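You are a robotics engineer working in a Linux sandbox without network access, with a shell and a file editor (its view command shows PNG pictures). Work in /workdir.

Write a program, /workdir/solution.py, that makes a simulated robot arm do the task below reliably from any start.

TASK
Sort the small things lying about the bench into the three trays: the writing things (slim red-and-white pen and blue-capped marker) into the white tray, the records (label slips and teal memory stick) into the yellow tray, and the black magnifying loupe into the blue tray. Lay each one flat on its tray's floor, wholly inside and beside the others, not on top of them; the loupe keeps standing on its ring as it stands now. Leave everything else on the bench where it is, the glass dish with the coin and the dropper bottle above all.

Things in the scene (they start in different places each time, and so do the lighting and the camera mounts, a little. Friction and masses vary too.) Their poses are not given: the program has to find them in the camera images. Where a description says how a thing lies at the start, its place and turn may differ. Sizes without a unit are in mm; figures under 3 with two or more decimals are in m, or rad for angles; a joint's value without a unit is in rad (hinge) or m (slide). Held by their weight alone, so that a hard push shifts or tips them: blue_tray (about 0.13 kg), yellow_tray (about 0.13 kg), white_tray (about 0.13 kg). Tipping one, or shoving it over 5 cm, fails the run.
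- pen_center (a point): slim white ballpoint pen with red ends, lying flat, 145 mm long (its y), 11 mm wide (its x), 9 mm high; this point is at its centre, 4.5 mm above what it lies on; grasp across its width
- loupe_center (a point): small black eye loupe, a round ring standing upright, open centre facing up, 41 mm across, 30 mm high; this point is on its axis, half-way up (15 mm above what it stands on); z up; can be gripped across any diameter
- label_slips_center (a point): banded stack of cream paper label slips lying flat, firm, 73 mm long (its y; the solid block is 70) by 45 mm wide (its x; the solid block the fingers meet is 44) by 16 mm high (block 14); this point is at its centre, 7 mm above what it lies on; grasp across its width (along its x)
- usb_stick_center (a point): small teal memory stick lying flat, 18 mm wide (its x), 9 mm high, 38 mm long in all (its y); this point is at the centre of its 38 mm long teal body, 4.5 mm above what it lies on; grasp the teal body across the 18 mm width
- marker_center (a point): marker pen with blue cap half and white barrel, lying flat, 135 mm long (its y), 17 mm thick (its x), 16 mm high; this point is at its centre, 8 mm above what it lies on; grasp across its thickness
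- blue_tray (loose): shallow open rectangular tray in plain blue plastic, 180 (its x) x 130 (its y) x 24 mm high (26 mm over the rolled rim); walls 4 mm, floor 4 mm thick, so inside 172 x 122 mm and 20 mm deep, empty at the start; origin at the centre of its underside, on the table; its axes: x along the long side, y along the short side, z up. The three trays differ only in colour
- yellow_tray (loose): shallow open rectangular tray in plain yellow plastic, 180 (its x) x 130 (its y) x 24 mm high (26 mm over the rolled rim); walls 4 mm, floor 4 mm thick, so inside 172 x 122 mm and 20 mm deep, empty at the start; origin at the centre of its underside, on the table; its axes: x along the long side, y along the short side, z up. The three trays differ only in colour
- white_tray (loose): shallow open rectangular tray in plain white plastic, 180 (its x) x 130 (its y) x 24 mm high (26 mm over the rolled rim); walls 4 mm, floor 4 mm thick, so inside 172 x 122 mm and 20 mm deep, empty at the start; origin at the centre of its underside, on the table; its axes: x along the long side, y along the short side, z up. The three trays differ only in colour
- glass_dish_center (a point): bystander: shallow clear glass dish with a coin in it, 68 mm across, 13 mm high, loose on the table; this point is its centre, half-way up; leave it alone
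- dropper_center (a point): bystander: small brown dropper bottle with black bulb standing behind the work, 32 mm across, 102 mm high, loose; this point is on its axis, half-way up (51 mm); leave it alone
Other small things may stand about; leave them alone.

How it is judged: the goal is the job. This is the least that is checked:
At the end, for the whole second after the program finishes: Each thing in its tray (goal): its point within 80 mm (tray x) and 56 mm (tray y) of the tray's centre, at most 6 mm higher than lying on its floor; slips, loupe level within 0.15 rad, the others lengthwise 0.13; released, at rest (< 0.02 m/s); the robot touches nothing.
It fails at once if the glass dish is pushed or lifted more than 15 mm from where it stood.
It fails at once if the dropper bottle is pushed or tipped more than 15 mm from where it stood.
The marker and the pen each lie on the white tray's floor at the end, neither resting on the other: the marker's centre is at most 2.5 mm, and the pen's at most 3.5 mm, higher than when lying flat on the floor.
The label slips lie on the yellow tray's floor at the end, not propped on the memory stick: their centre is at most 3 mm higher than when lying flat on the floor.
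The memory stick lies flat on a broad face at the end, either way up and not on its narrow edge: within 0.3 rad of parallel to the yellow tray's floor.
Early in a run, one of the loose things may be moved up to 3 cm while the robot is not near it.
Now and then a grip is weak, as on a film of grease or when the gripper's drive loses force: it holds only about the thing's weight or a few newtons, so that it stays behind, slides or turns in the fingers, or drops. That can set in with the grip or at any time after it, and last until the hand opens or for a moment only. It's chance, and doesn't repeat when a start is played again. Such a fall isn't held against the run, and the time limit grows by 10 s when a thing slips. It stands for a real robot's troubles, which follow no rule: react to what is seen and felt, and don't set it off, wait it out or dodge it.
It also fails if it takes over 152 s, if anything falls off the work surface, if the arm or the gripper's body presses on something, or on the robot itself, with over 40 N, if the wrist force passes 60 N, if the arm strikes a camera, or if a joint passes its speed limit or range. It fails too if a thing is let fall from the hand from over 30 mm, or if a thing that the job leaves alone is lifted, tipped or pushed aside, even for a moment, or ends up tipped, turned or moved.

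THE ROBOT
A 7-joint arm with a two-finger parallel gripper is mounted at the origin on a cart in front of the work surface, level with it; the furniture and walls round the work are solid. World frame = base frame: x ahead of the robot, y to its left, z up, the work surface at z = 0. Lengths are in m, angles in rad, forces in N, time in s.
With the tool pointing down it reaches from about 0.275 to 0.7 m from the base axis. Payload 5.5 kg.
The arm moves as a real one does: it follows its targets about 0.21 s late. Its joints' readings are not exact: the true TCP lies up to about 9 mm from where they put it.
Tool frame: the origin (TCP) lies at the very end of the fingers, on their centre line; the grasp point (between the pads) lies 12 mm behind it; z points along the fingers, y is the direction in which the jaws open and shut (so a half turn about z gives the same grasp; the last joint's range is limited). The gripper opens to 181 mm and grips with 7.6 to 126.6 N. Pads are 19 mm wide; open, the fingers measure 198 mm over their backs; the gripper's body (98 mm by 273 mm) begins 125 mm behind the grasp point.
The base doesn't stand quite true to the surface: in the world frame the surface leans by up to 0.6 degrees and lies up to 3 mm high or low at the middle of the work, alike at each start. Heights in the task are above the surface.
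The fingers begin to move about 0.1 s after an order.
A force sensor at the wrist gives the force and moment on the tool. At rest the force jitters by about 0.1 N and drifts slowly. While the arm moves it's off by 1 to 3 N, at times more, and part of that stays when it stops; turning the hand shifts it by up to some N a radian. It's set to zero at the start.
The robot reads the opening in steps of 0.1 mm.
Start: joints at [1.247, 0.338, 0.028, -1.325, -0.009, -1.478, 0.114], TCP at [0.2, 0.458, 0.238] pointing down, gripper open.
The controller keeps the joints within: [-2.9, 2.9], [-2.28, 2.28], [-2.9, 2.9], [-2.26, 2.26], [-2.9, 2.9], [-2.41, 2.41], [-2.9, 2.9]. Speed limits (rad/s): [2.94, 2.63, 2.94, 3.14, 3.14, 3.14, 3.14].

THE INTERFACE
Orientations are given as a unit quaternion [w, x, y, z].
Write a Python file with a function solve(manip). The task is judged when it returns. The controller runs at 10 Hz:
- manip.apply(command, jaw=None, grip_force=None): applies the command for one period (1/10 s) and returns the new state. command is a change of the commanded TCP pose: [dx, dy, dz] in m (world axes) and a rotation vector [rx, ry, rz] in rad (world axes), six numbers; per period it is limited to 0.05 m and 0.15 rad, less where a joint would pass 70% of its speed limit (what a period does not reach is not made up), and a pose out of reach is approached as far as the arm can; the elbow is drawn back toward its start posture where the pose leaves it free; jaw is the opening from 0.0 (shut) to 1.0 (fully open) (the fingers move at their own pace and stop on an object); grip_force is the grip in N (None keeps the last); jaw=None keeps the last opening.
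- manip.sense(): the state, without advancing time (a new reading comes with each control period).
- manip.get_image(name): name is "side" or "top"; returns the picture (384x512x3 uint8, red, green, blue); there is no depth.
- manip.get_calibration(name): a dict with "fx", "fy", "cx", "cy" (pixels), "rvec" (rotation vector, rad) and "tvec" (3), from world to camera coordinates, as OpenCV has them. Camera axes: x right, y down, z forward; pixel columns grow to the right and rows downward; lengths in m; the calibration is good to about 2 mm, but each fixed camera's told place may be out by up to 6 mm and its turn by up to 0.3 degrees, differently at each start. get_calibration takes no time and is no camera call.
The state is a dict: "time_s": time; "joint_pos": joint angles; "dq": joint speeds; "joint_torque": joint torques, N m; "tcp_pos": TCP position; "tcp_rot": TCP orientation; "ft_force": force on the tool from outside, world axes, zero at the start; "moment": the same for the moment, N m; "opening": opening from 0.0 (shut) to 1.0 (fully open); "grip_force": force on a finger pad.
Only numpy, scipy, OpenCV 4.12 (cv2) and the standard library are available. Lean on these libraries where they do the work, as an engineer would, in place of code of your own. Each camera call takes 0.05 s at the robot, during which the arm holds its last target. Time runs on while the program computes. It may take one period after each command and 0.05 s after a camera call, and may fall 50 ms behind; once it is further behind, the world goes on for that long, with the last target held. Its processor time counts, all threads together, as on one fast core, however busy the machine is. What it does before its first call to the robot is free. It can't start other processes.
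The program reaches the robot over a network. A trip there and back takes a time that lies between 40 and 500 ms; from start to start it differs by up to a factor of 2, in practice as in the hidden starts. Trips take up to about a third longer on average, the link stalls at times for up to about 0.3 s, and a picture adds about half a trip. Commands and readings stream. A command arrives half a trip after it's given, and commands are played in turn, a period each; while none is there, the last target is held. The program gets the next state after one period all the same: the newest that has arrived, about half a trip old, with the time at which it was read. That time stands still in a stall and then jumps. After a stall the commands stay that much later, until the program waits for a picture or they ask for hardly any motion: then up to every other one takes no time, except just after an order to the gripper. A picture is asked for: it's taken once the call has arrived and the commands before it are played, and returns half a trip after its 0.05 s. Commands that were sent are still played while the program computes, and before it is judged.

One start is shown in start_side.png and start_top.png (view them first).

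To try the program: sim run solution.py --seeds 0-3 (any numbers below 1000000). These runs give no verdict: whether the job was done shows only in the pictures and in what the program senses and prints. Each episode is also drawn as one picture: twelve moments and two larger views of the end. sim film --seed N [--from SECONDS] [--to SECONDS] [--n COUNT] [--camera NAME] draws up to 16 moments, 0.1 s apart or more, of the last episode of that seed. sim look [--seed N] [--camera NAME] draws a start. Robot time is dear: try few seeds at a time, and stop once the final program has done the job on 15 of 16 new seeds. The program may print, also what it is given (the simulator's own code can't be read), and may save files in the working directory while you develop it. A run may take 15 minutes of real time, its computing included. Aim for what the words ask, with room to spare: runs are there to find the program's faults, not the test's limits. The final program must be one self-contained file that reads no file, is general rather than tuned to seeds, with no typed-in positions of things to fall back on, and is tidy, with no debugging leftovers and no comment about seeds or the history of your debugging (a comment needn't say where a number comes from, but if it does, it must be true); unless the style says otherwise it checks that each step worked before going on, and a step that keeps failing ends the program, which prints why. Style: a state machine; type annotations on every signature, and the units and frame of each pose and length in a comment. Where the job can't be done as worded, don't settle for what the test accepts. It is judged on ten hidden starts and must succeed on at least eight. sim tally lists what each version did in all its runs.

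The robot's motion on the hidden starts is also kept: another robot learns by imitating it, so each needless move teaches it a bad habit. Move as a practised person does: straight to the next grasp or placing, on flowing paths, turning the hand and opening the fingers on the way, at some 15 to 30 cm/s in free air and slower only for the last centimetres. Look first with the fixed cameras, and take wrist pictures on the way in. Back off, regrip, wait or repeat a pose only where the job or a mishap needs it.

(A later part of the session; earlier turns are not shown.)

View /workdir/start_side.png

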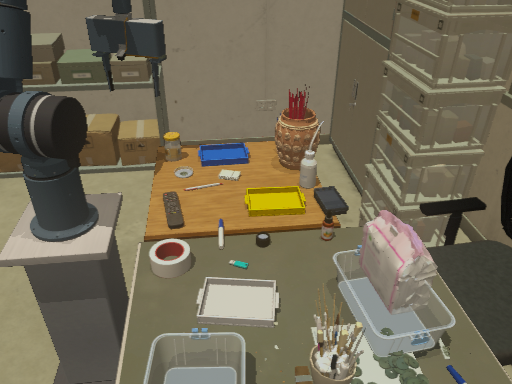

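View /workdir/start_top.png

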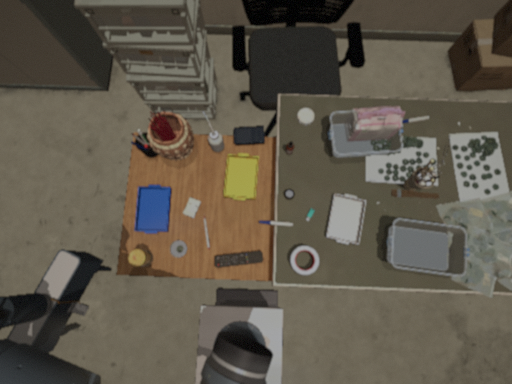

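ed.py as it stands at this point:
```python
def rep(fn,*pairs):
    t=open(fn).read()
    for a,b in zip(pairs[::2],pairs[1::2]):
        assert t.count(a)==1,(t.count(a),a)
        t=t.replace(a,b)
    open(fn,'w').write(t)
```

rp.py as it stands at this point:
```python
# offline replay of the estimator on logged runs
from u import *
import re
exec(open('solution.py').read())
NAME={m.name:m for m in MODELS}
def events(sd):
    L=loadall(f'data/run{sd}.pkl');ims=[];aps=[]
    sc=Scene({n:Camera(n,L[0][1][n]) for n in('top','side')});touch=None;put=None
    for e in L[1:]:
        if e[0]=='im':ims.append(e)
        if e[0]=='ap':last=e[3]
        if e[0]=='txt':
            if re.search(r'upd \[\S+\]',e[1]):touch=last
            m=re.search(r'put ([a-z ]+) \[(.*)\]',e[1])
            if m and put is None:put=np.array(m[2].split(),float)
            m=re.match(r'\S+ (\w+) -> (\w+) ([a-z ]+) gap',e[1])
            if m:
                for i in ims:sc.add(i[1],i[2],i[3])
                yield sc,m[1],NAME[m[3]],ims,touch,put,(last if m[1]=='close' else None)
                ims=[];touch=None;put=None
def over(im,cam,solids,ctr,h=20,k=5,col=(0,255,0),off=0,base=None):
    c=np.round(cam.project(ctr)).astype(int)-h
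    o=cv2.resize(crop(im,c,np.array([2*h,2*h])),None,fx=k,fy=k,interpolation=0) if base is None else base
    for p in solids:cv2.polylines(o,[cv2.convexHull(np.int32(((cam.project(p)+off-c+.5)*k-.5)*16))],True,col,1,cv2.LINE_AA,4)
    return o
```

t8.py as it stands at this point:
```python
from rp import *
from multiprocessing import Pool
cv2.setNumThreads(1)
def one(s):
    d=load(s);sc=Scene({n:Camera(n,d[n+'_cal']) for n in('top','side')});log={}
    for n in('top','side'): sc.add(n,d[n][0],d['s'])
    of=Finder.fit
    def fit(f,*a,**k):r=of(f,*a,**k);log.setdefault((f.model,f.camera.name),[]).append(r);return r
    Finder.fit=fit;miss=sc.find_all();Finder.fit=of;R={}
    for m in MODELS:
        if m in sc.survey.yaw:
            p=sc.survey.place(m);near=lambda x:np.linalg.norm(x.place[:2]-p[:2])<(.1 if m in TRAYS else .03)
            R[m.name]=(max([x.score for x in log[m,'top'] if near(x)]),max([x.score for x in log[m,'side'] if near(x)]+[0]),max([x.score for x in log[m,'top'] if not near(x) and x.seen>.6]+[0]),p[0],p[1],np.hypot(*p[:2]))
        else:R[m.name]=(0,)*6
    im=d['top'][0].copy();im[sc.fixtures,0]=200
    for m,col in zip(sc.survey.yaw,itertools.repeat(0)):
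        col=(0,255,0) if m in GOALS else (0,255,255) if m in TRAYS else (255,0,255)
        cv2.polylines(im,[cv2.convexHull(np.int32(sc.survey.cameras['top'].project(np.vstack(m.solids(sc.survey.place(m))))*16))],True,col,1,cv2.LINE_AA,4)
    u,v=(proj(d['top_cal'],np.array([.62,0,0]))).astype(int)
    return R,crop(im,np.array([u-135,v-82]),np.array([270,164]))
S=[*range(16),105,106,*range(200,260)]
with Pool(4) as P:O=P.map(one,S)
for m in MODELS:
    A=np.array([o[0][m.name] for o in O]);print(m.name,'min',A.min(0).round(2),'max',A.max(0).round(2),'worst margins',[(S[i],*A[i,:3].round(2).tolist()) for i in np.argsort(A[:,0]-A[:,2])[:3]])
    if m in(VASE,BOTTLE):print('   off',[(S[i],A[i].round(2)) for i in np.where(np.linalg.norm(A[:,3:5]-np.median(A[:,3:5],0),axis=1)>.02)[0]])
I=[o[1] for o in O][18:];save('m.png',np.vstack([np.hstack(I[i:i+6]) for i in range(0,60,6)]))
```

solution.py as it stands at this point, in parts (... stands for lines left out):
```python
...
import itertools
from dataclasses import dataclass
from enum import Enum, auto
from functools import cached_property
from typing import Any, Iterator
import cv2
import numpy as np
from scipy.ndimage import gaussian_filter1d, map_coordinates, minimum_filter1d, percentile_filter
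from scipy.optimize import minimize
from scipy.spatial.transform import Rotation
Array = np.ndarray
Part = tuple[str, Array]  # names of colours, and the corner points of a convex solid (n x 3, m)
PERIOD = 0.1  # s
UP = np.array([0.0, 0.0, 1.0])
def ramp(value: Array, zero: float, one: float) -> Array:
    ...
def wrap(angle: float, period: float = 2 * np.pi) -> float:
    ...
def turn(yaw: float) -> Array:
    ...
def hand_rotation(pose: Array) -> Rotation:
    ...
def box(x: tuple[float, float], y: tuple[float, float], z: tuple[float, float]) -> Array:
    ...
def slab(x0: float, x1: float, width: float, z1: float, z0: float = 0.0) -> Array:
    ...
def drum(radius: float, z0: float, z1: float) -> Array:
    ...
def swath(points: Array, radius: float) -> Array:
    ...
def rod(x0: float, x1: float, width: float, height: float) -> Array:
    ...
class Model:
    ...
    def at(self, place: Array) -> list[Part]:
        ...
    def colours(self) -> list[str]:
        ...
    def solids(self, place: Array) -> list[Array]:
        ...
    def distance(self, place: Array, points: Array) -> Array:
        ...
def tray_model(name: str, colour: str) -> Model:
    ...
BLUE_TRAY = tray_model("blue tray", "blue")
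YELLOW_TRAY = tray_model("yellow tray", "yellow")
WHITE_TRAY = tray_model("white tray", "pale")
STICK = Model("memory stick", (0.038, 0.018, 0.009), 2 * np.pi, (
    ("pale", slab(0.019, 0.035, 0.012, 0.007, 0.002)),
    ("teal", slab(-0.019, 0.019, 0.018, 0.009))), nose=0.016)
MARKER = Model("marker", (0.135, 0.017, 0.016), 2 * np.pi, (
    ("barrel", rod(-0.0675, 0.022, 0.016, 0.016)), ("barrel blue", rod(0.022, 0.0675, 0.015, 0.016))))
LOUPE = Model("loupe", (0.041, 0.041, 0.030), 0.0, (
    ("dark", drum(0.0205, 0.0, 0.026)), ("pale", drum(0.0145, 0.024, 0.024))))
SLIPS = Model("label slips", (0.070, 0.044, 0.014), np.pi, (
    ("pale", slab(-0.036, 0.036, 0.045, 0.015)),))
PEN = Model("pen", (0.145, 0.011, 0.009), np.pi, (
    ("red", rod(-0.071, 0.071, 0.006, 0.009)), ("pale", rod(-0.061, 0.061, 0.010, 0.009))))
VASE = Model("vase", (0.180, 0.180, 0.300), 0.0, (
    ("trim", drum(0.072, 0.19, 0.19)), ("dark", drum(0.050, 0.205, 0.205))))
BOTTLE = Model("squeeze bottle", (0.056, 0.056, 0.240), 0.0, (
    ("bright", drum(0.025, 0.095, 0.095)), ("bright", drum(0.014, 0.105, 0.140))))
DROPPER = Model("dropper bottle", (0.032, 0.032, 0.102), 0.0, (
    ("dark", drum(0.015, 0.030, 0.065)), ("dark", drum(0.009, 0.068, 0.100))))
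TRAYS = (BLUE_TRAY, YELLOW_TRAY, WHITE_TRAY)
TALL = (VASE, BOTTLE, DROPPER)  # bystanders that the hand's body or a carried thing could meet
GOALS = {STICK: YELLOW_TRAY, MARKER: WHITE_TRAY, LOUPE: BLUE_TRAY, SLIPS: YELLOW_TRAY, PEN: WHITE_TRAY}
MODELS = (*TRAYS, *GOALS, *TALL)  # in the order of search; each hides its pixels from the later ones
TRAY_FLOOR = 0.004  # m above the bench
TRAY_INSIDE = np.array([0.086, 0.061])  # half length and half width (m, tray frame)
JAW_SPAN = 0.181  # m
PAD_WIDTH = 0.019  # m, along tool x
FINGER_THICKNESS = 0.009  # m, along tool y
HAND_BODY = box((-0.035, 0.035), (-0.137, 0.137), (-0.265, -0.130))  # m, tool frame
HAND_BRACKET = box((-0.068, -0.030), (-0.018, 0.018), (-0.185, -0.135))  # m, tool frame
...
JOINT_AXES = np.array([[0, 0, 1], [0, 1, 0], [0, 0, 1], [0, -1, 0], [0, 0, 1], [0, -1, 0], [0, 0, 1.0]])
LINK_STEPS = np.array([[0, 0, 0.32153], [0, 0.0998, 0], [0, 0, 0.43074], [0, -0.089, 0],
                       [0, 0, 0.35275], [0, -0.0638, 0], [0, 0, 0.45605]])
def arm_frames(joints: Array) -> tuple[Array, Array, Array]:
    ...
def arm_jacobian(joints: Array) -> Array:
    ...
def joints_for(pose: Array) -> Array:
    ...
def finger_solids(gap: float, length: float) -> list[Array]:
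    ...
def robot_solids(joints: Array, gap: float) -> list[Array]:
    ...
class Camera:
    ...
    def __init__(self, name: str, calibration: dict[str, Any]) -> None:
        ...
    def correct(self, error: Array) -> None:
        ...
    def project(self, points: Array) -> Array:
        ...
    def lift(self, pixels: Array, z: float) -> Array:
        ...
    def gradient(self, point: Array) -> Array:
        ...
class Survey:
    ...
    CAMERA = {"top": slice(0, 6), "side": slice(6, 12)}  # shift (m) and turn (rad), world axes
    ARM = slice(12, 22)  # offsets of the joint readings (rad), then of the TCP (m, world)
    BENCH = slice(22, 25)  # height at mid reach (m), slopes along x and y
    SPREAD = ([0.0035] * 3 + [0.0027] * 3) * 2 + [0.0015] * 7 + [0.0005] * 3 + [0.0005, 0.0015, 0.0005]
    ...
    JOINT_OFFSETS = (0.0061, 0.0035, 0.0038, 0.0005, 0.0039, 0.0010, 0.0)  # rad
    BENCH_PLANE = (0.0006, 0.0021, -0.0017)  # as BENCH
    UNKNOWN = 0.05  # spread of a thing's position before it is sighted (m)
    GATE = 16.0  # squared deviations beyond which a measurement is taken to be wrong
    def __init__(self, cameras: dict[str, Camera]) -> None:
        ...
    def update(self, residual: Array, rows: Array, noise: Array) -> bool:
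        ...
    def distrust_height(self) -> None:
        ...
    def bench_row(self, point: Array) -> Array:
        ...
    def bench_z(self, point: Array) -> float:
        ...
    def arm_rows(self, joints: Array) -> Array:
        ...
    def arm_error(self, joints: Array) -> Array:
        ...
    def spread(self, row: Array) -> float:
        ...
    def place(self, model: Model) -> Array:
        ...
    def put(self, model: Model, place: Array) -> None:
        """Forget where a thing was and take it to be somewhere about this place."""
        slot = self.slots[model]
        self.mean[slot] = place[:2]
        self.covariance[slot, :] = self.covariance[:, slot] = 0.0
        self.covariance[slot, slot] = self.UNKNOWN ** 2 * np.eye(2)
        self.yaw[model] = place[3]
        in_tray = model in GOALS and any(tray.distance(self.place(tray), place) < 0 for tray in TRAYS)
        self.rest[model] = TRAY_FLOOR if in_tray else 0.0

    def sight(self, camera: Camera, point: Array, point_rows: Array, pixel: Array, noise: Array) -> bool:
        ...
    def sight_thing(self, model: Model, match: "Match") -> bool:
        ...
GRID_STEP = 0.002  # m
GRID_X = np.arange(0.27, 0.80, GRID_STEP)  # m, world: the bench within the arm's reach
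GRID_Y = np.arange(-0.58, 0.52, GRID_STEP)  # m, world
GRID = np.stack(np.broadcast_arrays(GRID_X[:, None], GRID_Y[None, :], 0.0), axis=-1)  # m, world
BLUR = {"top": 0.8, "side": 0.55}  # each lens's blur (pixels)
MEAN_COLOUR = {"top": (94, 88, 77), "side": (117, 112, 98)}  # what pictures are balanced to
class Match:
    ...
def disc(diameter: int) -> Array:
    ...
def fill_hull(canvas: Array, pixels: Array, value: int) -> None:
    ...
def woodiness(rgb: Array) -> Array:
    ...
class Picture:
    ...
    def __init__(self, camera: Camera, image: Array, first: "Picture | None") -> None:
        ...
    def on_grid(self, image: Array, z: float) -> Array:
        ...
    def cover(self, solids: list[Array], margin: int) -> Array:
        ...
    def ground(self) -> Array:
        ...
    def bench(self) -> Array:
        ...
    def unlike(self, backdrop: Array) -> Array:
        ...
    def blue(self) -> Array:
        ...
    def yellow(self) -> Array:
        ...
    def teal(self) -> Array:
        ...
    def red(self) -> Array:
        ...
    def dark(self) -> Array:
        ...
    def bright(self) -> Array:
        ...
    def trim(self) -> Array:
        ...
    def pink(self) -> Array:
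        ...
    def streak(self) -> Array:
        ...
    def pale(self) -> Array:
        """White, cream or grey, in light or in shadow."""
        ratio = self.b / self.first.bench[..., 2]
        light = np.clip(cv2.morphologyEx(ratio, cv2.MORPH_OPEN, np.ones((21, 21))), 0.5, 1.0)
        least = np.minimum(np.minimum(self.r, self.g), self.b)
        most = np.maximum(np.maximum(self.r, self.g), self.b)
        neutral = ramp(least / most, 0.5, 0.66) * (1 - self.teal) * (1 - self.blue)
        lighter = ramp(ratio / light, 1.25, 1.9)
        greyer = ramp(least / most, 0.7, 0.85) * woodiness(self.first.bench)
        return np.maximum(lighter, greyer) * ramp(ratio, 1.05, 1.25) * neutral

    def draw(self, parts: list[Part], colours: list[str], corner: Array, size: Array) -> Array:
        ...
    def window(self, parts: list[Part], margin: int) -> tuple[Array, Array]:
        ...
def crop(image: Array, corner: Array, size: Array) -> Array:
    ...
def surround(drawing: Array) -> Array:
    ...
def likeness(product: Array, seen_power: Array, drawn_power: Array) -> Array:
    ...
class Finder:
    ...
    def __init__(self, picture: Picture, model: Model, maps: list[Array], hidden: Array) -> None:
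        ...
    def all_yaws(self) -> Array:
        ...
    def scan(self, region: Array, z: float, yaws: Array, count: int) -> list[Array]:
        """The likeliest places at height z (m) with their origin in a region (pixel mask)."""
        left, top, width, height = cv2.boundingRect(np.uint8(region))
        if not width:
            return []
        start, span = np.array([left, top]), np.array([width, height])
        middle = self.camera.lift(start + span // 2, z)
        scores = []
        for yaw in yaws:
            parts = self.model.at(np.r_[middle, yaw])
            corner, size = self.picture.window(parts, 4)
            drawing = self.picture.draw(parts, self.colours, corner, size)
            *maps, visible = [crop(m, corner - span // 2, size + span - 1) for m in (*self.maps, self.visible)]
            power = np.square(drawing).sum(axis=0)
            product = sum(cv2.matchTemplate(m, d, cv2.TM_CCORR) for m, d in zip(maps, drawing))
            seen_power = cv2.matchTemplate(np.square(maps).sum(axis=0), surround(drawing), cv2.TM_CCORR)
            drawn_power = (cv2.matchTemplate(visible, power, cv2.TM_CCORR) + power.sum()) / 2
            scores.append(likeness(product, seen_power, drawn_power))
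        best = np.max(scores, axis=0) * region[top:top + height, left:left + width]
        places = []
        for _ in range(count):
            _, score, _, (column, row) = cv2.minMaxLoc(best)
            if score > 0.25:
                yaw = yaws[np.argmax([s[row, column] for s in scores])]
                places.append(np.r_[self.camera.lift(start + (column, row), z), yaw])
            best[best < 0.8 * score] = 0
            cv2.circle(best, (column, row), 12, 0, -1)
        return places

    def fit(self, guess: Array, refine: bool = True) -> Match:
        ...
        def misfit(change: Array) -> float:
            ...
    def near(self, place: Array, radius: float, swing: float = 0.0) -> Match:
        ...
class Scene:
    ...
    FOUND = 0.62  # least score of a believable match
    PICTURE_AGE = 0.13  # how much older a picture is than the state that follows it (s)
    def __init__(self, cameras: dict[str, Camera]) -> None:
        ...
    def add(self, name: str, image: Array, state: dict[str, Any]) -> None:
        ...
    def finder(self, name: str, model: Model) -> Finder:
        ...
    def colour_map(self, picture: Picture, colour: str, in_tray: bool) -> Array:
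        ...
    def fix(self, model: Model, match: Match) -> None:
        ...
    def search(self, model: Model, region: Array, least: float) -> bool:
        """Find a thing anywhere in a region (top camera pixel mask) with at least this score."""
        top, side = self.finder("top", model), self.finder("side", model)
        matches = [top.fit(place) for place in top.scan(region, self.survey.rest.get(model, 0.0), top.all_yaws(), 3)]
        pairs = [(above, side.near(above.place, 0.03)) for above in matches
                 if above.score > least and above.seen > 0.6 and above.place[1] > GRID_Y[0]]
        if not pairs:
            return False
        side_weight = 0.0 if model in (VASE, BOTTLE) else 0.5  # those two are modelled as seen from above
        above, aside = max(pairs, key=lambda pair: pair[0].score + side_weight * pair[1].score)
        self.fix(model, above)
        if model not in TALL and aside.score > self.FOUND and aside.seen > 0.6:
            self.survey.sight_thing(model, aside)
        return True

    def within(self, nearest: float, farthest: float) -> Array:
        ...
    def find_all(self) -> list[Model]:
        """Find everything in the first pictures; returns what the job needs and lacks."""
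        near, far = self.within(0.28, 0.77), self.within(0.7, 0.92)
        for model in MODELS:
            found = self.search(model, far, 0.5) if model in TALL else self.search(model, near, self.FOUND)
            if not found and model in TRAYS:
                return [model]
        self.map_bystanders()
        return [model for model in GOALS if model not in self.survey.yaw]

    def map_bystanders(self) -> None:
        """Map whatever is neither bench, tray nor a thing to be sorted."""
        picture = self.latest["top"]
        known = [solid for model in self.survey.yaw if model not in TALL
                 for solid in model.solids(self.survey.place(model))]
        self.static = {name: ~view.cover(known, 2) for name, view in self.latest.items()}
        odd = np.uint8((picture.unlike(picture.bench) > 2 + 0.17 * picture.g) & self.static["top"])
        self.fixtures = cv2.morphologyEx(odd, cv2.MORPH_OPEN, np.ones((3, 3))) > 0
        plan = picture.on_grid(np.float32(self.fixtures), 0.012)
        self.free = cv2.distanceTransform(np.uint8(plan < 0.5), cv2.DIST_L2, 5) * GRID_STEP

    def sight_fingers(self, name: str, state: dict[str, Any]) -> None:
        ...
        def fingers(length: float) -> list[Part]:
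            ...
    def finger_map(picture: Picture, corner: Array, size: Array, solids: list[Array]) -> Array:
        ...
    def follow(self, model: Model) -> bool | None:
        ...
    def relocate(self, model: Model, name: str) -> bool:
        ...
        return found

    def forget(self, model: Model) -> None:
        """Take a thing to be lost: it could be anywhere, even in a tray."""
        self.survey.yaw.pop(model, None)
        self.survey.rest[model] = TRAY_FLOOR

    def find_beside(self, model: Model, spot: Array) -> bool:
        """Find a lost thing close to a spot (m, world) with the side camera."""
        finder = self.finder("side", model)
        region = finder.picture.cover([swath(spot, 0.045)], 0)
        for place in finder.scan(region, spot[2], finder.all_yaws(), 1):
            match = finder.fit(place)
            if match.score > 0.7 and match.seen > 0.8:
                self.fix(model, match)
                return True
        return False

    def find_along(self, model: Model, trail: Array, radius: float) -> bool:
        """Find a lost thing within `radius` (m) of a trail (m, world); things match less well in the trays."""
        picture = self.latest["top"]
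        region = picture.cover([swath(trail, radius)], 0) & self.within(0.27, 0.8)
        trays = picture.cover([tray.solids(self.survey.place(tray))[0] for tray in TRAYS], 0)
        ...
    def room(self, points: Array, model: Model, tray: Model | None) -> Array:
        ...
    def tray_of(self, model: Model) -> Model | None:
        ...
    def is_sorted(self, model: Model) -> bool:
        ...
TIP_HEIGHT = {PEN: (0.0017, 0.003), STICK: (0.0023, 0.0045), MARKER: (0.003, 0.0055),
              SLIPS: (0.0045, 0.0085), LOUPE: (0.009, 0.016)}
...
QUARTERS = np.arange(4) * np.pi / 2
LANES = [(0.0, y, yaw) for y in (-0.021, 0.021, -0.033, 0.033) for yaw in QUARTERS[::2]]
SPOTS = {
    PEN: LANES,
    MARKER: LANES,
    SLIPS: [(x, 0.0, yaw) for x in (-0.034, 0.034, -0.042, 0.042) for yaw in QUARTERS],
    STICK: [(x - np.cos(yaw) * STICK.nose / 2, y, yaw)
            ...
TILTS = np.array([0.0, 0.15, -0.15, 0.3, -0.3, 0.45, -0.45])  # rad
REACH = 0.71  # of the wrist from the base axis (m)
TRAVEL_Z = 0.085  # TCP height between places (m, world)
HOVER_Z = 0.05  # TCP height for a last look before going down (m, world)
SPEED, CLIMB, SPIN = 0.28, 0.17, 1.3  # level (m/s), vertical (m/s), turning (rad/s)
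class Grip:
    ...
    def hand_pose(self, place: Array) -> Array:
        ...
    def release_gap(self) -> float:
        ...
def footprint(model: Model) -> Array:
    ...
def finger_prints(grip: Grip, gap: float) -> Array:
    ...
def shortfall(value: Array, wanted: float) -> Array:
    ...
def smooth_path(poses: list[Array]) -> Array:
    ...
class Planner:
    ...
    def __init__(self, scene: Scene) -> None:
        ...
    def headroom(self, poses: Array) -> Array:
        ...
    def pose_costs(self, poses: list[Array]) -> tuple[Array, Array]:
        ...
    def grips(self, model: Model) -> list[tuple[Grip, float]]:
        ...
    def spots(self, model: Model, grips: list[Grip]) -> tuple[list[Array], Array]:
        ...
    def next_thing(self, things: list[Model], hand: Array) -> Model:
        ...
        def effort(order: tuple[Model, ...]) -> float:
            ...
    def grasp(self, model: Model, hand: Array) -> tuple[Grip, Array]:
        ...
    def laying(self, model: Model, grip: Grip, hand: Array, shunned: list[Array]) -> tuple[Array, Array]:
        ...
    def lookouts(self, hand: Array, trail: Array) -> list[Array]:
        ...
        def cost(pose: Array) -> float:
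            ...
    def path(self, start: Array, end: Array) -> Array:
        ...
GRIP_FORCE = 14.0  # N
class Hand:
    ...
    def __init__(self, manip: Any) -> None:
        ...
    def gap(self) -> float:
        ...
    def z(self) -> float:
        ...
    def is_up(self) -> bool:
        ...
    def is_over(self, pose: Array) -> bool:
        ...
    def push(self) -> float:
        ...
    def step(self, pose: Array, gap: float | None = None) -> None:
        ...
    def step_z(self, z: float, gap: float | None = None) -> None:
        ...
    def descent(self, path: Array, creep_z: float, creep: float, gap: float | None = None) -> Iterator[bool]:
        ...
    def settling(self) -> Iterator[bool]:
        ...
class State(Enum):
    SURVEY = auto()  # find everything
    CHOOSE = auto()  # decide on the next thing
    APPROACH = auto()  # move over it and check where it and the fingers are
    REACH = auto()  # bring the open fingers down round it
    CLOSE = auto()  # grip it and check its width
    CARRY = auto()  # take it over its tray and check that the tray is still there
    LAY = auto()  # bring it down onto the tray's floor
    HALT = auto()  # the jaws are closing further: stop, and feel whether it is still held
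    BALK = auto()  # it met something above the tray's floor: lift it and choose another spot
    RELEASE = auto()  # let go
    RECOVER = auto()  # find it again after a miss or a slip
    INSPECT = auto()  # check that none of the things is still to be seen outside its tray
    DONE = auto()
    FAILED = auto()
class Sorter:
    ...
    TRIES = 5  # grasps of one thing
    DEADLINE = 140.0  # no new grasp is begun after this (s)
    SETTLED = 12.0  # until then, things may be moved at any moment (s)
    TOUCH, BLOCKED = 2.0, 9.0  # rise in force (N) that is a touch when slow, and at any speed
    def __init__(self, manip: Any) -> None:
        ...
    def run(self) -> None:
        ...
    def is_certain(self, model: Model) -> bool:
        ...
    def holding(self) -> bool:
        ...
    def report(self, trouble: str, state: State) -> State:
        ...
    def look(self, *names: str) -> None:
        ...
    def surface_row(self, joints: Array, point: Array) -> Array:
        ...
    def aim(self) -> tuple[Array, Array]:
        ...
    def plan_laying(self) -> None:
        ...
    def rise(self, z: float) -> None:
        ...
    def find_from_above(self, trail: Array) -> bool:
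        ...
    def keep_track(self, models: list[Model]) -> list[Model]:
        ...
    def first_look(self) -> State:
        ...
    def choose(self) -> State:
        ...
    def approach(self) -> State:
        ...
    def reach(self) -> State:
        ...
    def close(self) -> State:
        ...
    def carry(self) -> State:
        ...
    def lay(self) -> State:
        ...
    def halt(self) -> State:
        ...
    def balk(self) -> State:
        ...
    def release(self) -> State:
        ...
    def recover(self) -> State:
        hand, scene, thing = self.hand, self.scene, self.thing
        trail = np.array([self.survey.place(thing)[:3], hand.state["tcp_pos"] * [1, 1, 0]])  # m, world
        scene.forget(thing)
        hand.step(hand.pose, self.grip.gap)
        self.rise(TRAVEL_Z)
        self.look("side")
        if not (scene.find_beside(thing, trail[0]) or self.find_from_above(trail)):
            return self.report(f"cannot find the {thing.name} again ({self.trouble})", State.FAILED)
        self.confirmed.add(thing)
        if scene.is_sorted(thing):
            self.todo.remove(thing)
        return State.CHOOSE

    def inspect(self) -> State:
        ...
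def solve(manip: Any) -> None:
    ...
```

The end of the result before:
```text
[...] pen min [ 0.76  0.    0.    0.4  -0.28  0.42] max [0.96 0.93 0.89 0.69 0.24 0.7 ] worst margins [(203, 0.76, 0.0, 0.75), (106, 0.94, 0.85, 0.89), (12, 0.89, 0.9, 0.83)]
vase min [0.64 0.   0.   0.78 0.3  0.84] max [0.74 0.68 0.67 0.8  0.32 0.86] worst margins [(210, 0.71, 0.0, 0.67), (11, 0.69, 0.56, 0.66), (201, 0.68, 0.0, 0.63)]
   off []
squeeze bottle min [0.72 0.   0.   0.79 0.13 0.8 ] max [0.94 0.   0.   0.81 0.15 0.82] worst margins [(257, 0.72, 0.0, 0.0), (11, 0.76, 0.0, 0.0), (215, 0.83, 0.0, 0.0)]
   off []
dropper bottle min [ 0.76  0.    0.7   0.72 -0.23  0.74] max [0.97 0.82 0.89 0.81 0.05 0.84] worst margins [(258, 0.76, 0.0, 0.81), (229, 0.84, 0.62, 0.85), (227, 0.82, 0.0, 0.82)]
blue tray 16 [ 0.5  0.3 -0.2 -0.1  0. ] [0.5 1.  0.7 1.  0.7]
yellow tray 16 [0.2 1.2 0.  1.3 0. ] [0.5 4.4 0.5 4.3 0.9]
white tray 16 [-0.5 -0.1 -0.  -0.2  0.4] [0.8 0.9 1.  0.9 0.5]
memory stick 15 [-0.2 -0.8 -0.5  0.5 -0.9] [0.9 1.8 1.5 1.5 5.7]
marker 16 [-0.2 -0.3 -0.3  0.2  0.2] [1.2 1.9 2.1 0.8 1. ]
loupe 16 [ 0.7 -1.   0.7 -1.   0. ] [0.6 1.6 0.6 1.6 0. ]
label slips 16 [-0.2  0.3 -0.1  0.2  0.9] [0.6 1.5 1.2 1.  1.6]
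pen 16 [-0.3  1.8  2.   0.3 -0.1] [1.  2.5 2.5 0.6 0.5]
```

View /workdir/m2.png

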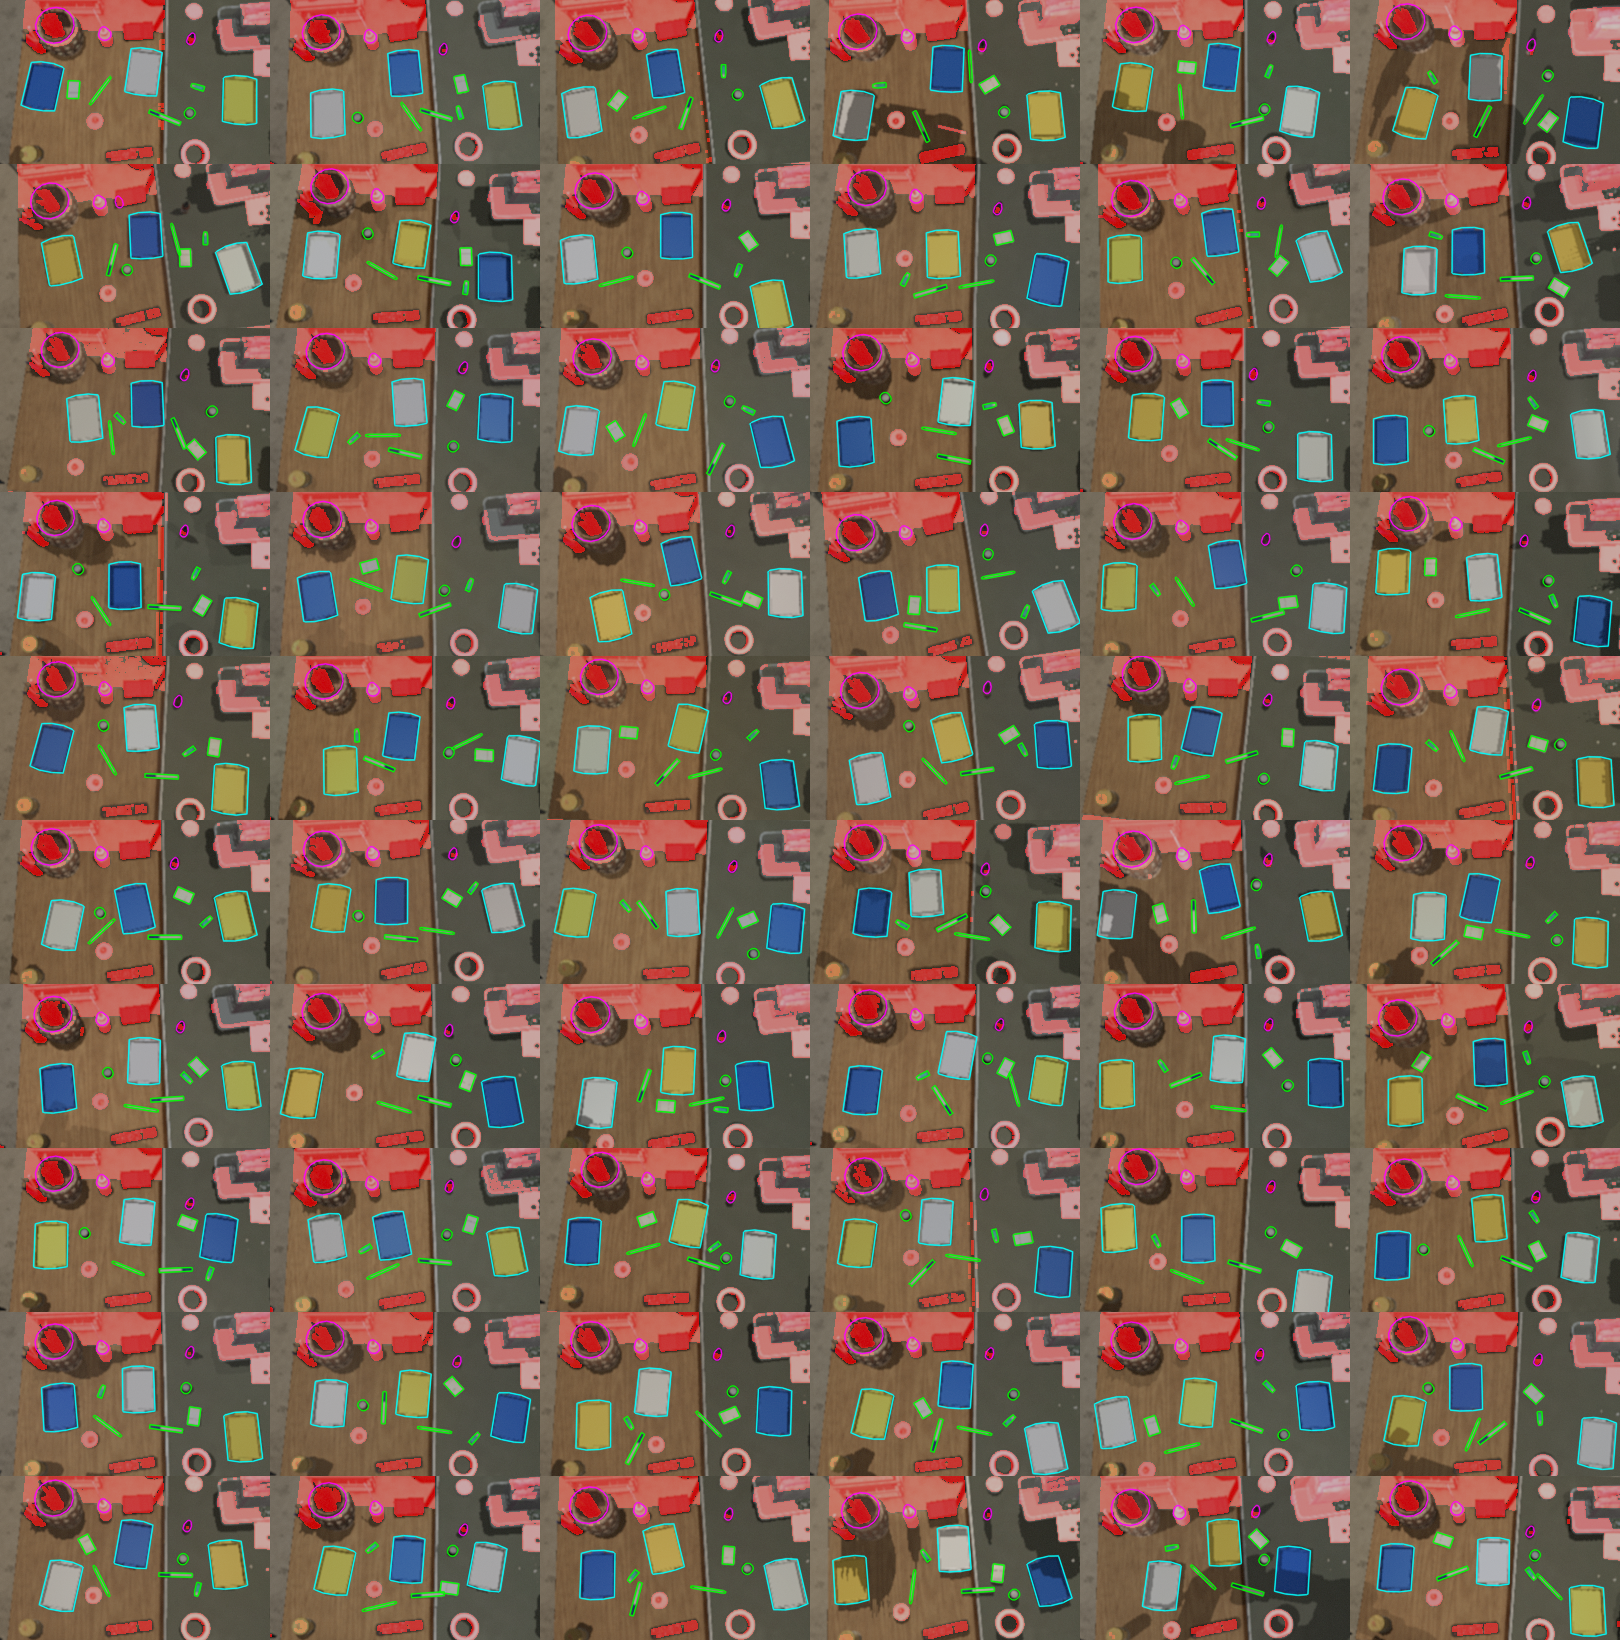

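```bash
cd /workdir; python3 - <<'E'
from ed import rep
rep('solution.py','''        ratio = self.b / self.first.bench[..., 2]
''','''        bench = self.first.bench
        ratio = self.b / cv2.dilate(bench[..., 2], disc(3))
''','''        greyer = ramp(least / most, 0.7, 0.85) * woodiness(self.first.bench)
''','''        greyer = ramp(least / most - bench[..., 2] / bench[..., 0], 0.2, 0.32)
        greyer *= cv2.erode(woodiness(bench) * (1 - self.teal), disc(5))
''','''        odd = np.uint8((picture.unlike(picture.bench) > 2 + 0.17 * picture.g) & self.static["top"])
''','''        seam = cv2.morphologyEx(picture.bench[..., 1], cv2.MORPH_GRADIENT, disc(5))
        odd = np.uint8((picture.unlike(picture.bench) > 2 + 0.17 * picture.g + 0.7 * seam) & self.static["top"])
''','top.all_yaws(), 3)]','top.all_yaws(), 4)]','best[best < 0.8 * score] = 0','best[best < 0.7 * score] = 0',
'''        if not pairs:
            return False
''','''        if model in GOALS:  # drop what the side camera plainly contradicts
            pairs = [(above, aside) for above, aside in pairs
                     if aside.score > 0.4 or aside.seen < 0.8 or self.survey.in_tray(above.place)]
        if not pairs:
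            return False
''','''        in_tray = model in GOALS and any(tray.distance(self.place(tray), place) < 0 for tray in TRAYS)
        self.rest[model] = TRAY_FLOOR if in_tray else 0.0
''','''        self.rest[model] = TRAY_FLOOR if model in GOALS and self.tray_distance(place) < 0 else 0.0

    def tray_distance(self, point: Array) -> float:
        """Level distance (m) of a point (m, world) from the nearest tray; negative inside one."""
        return min(tray.distance(self.place(tray), point) for tray in TRAYS)
''','self.survey.in_tray(above.place)','self.survey.tray_distance(above.place) < shadow',
'''        if model in GOALS:  # drop what the side camera plainly contradicts
''','''        if model in GOALS:  # drop what the side camera plainly contradicts
            shadow = 0.06 if self.survey.rest.get(model) else 0.0  # how far a tray may hide a lost thing (m)
''',
'''    def find_beside(self, model: Model, spot: Array) -> bool:
        """Find a lost thing close to a spot (m, world) with the side camera."""
        finder = self.finder("side", model)
        region = finder.picture.cover([swath(spot, 0.045)], 0)
        for place in finder.scan(region, spot[2], finder.all_yaws(), 1):
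            match = finder.fit(place)
            if match.score > 0.7 and match.seen > 0.8:
                self.fix(model, match)
                return True
        return False
''','''    def find_from_side(self, model: Model, patches: list[Array]) -> bool:
        """Find a thing on one of these level patches (m, world) with the side camera alone."""
        finder = self.finder("side", model)
        matches = [finder.fit(place) for patch in patches
                   for place in finder.scan(finder.picture.cover([patch], 0), patch[0, 2], finder.all_yaws(), 1)]
        matches = [match for match in matches if match.score > 0.7 and match.seen > 0.8]
        if matches:
            self.fix(model, max(matches, key=lambda match: match.score))
        return bool(matches)
''','scene.find_beside(thing, trail[0])','scene.find_from_side(thing, [swath(trail[0], 0.045)])',
'''                return [model]
''','''                return [model]
            if not found and model in (PEN, MARKER):  # from above, they vanish along the bench's white seam
                strips = [box((0.3, 0.72), (y, y + 0.15), (0.0, 0.0)) for y in np.arange(-0.45, 0.4, 0.15)]
                self.find_from_side(model, strips)
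''')
rep('t8.py',"max([x.score for x in log[m,'top'] if near(x)])","max([x.score for x in log[m,'top'] if near(x)]+[0])")
E
OMP_NUM_THREADS=1 python3 t8.py; cp m.png m2.png; python3 tv.py | cut -c1-190
python3 - <<'E'
from rp import *
for s in (0,13,203,205):
    d=load(s);sc=Scene({n:Camera(n,d[n+'_cal']) for n in('top','side')})
    for n in('top','side'): sc.add(n,d[n][0],d['s'])
    sc.find_all();p=sc.survey.place(PEN);sc.static={};sc.survey.yaw.pop(PEN)
    print(sc.find_from_side(PEN,[box((0.3, 0.72), (y, y + 0.15), (0.0, 0.0)) for y in np.arange(-0.45, 0.4, 0.15)]),p.round(3),sc.survey.place(PEN).round(3))
E
```

```text
blue tray min [ 0.93  0.81  0.    0.38 -0.46  0.55] max [0.97 0.97 0.   0.68 0.4  0.72] worst margins [(243, 0.93, 0.95, 0.0), (105, 0.94, 0.96, 0.0), (15, 0.94, 0.96, 0.0)]
yellow tray min [ 0.95  0.86  0.    0.38 -0.48  0.53] max [0.97 0.97 0.   0.68 0.42 0.72] worst margins [(229, 0.95, 0.87, 0.0), (215, 0.96, 0.97, 0.0), (254, 0.96, 0.97, 0.0)]
white tray min [ 0.92  0.8   0.    0.38 -0.48  0.55] max [0.97 0.97 0.   0.68 0.42 0.72] worst margins [(231, 0.92, 0.95, 0.0), (219, 0.93, 0.81, 0.0), (255, 0.93, 0.8, 0.0)]
memory stick min [ 0.77  0.77  0.    0.41 -0.31  0.44] max [0.95 0.94 0.   0.69 0.27 0.72] worst margins [(222, 0.77, 0.78, 0.0), (5, 0.77, 0.89, 0.0), (213, 0.78, 0.82, 0.0)]
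marker min [ 0.73  0.7   0.    0.39 -0.21  0.42] max [0.94 0.93 0.85 0.58 0.18 0.62] worst margins [(219, 0.73, 0.7, 0.73), (2, 0.92, 0.9, 0.85), (200, 0.87, 0.89, 0.77)]
loupe min [ 0.71  0.72  0.    0.42 -0.33  0.45] max [0.89 0.96 0.59 0.69 0.26 0.72] worst margins [(215, 0.71, 0.79, 0.57), (203, 0.77, 0.9, 0.59), (258, 0.77, 0.9, 0.57)]
label slips min [ 0.94  0.87  0.79  0.43 -0.33  0.47] max [0.97 0.97 0.91 0.71 0.27 0.72] worst margins [(2, 0.96, 0.93, 0.91), (1, 0.96, 0.96, 0.91), (203, 0.96, 0.94, 0.9)]
pen min [ 0.74  0.78  0.    0.4  -0.28  0.42] max [0.97 0.93 0.85 0.64 0.24 0.67] worst margins [(203, 0.74, 0.85, 0.73), (12, 0.87, 0.89, 0.83), (249, 0.86, 0.88, 0.8)]
vase min [0.64 0.   0.   0.78 0.3  0.84] max [0.74 0.68 0.67 0.8  0.32 0.86] worst margins [(210, 0.71, 0.0, 0.67), (11, 0.69, 0.56, 0.66), (223, 0.68, 0.64, 0.63)]
   off []
squeeze bottle min [ 0.83  0.    0.    0.79 -0.22  0.8 ] max [0.94 0.12 0.9  0.9  0.14 0.93] worst margins [(238, 0.93, 0.0, 0.9), (11, 0.86, 0.0, 0.76), (257, 0.87, 0.12, 0.72)]
   off [(11, array([ 0.86,  0.  ,  0.76,  0.9 , -0.22,  0.93])), (257, array([ 0.87,  0.12,  0.72,  0.9 , -0.22,  0.93]))]
dropper bottle min [ 0.76  0.    0.71  0.62 -0.56  0.74] max [ 0.97  0.81  0.89  0.81 -0.15  0.84] worst margins [(258, 0.76, 0.0, 0.81), (206, 0.8, 0.0, 0.81), (229, 0.84, 0.62, 0.85)]
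[-0.  0.  0.]
0 1.13 [] |blue .97 .97 |yell .97 .97 |whit .97 .95 |memo .86 .84 |mark .92 .91 |loup .79 .92 |labe .96 .91 |pen .88 .88 |vase .70 |sque .91 |drop .87 [[0.794, 0.31], [0.799, 0.137], [0.758,
1 1.06 [] |blue .97 .96 |yell .97 .97 |whit .97 .94 |memo .94 .90 |mark .90 .90 |loup .82 .89 |labe .96 .96 |pen .96 .85 |vase .71 |sque .90 |drop .92 [[0.793, 0.313], [0.798, 0.134], [0.78,
2 1.04 [] |blue .96 .97 |yell .97 .97 |whit .97 .86 |memo .90 .88 |mark .92 .90 |loup .83 .89 |labe .96 .93 |pen .97 .93 |vase .68 |sque .84 |drop .85 [[0.797, 0.315], [0.802, 0.143], [0.79,
3 0.97 [] |blue .96 .96 |yell .97 .97 |whit .97 .97 |memo .83 .86 |mark .90 .89 |loup .83 .93 |labe .97 .94 |pen .96 .89 |vase .71 |sque .93 |drop .94 [[0.793, 0.311], [0.8, 0.135], [0.754, 
4 1.21 [] |blue .95 .96 |yell .97 .97 |whit .96 .97 |memo .82 .87 |mark .91 .88 |loup .86 .93 |labe .97 .93 |pen .88 .90 |vase .69 |sque .92 |drop .95 [[0.788, 0.305], [0.794, 0.131], [0.803
5 1.18 [] |blue .96 .97 |yell .97 .97 |whit .97 .97 |memo .77 .89 |mark .90 .91 |loup .88 .93 |labe .97 .92 |pen .86 .85 |vase .69 |sque .91 |drop .95 [[0.789, 0.305], [0.795, 0.13], [0.735,
6 1.24 [] |blue .96 .91 |yell .97 .97 |whit .97 .97 |memo .94 .80 |mark .85 .85 |loup .84 .92 |labe .97 .96 |pen .94 .92 |vase .72 |sque .88 |drop .95 [[0.795, 0.315], [0.8, 0.14], [0.755, -
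7 1.0 [] |blue .97 .97 |yell .97 .97 |whit .97 .94 |memo .93 .91 |mark .92 .93 |loup .84 .92 |labe .96 .93 |pen .96 .88 |vase .70 |sque .89 |drop .96 [[0.79, 0.312], [0.796, 0.138], [0.77, -
8 1.03 [] |blue .95 .95 |yell .97 .93 |whit .97 .97 |memo .93 .87 |mark .90 .90 |loup .88 .92 |labe .97 .92 |pen .88 .89 |vase .68 |sque .91 |drop .97 [[0.792, 0.308], [0.797, 0.132], [0.719
9 1.06 [] |blue .96 .91 |yell .97 .97 |whit .96 .88 |memo .80 |mark .91 .88 |loup .87 .92 |labe .97 .92 |pen .80 .89 |vase .69 |sque .88 |drop .93 [[0.794, 0.31], [0.802, 0.137], [0.759, -0.
10 1.37 [] |blue .96 .85 |yell .97 .97 |whit .97 .97 |memo .94 .87 |mark .89 .90 |loup .78 .87 |labe .97 .92 |pen .87 .83 |vase .71 |sque .94 |drop .88 [[0.791, 0.312], [0.797, 0.135], [0.76
11 1.55 [] |blue .96 .97 |yell .97 .86 |whit .97 .97 |memo .83 .82 |mark .92 .81 |loup .78 .89 |labe .96 .94 |pen .96 .86 |vase .69 |sque .86 |drop .88 [[0.788, 0.311], [0.899, -0.222], [0.7
12 1.45 [] |blue .96 .81 |yell .97 .97 |whit .97 .97 |memo .80 .85 |mark .91 .89 |loup .82 .91 |labe .97 .93 |pen .87 .89 |vase .71 |sque .90 |drop .96 [[0.79, 0.313], [0.797, 0.139], [0.782
13 1.42 [] |blue .97 .94 |yell .97 .97 |whit .97 .92 |memo .80 .85 |mark .90 .89 |loup .82 .93 |labe .97 .93 |pen .95 .83 |vase .74 |sque .92 |drop .92 [[0.795, 0.313], [0.801, 0.138], [0.79
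14 1.41 [] |blue .96 .96 |yell .97 .95 |whit .97 .95 |memo .94 .84 |mark .92 .92 |loup .82 .92 |labe .97 .96 |pen .92 .84 |vase .71 |sque .93 |drop .88 [[0.787, 0.314], [0.795, 0.139], [0.75
15 1.52 [] |blue .94 .96 |yell .97 .89X |whit .96 .96 |memo .93 .88 |mark .90 .92 |loup .88 .91 |labe .97 .93 |pen .90 .81 |vase .71 |sque .87 |drop .95 [[0.791, 0.314], [0.796, 0.137], [0.7
blue tray 16 [ 0.5  0.2 -0.1 -0.1  0. ] [0.5 1.  0.7 1.  0.7]
yellow tray 16 [0.2 1.1 0.1 1.2 0. ] [0.6 4.3 0.6 4.3 0.9]
white tray 16 [-0.6 -0.4 -0.  -0.2  0.5] [0.7 1.  0.9 1.1 0.6]
memory stick 15 [-0.3 -0.7 -0.5  0.5 -0.9] [1.  1.7 1.4 1.4 4.4]
marker 16 [-0.2  0.   0.3  0.1  0.2] [1.3 1.4 1.7 0.8 0.9]
loupe 16 [ 0.7 -0.9  0.7 -0.9  0. ] [0.6 1.6 0.6 1.6 0. ]
label slips 16 [-0.   0.3 -0.   0.3  0.6] [0.6 1.4 1.1 1.  1.4]
pen 16 [-0.2  1.7  1.9  0.2 -0.1] [0.9 2.4 2.3 0.7 0.7]
True [ 0.482 -0.121  0.001  1.863] [ 0.48  -0.117  0.001  1.862]
True [ 0.561 -0.077  0.001  0.163] [ 0.561 -0.077  0.001  0.142]
True [ 0.425 -0.017  0.     1.269] [ 0.426 -0.013  0.     1.27 ]
True [ 0.522 -0.201  0.001  2.628] [ 0.523 -0.201  0.001  2.61 ]
```

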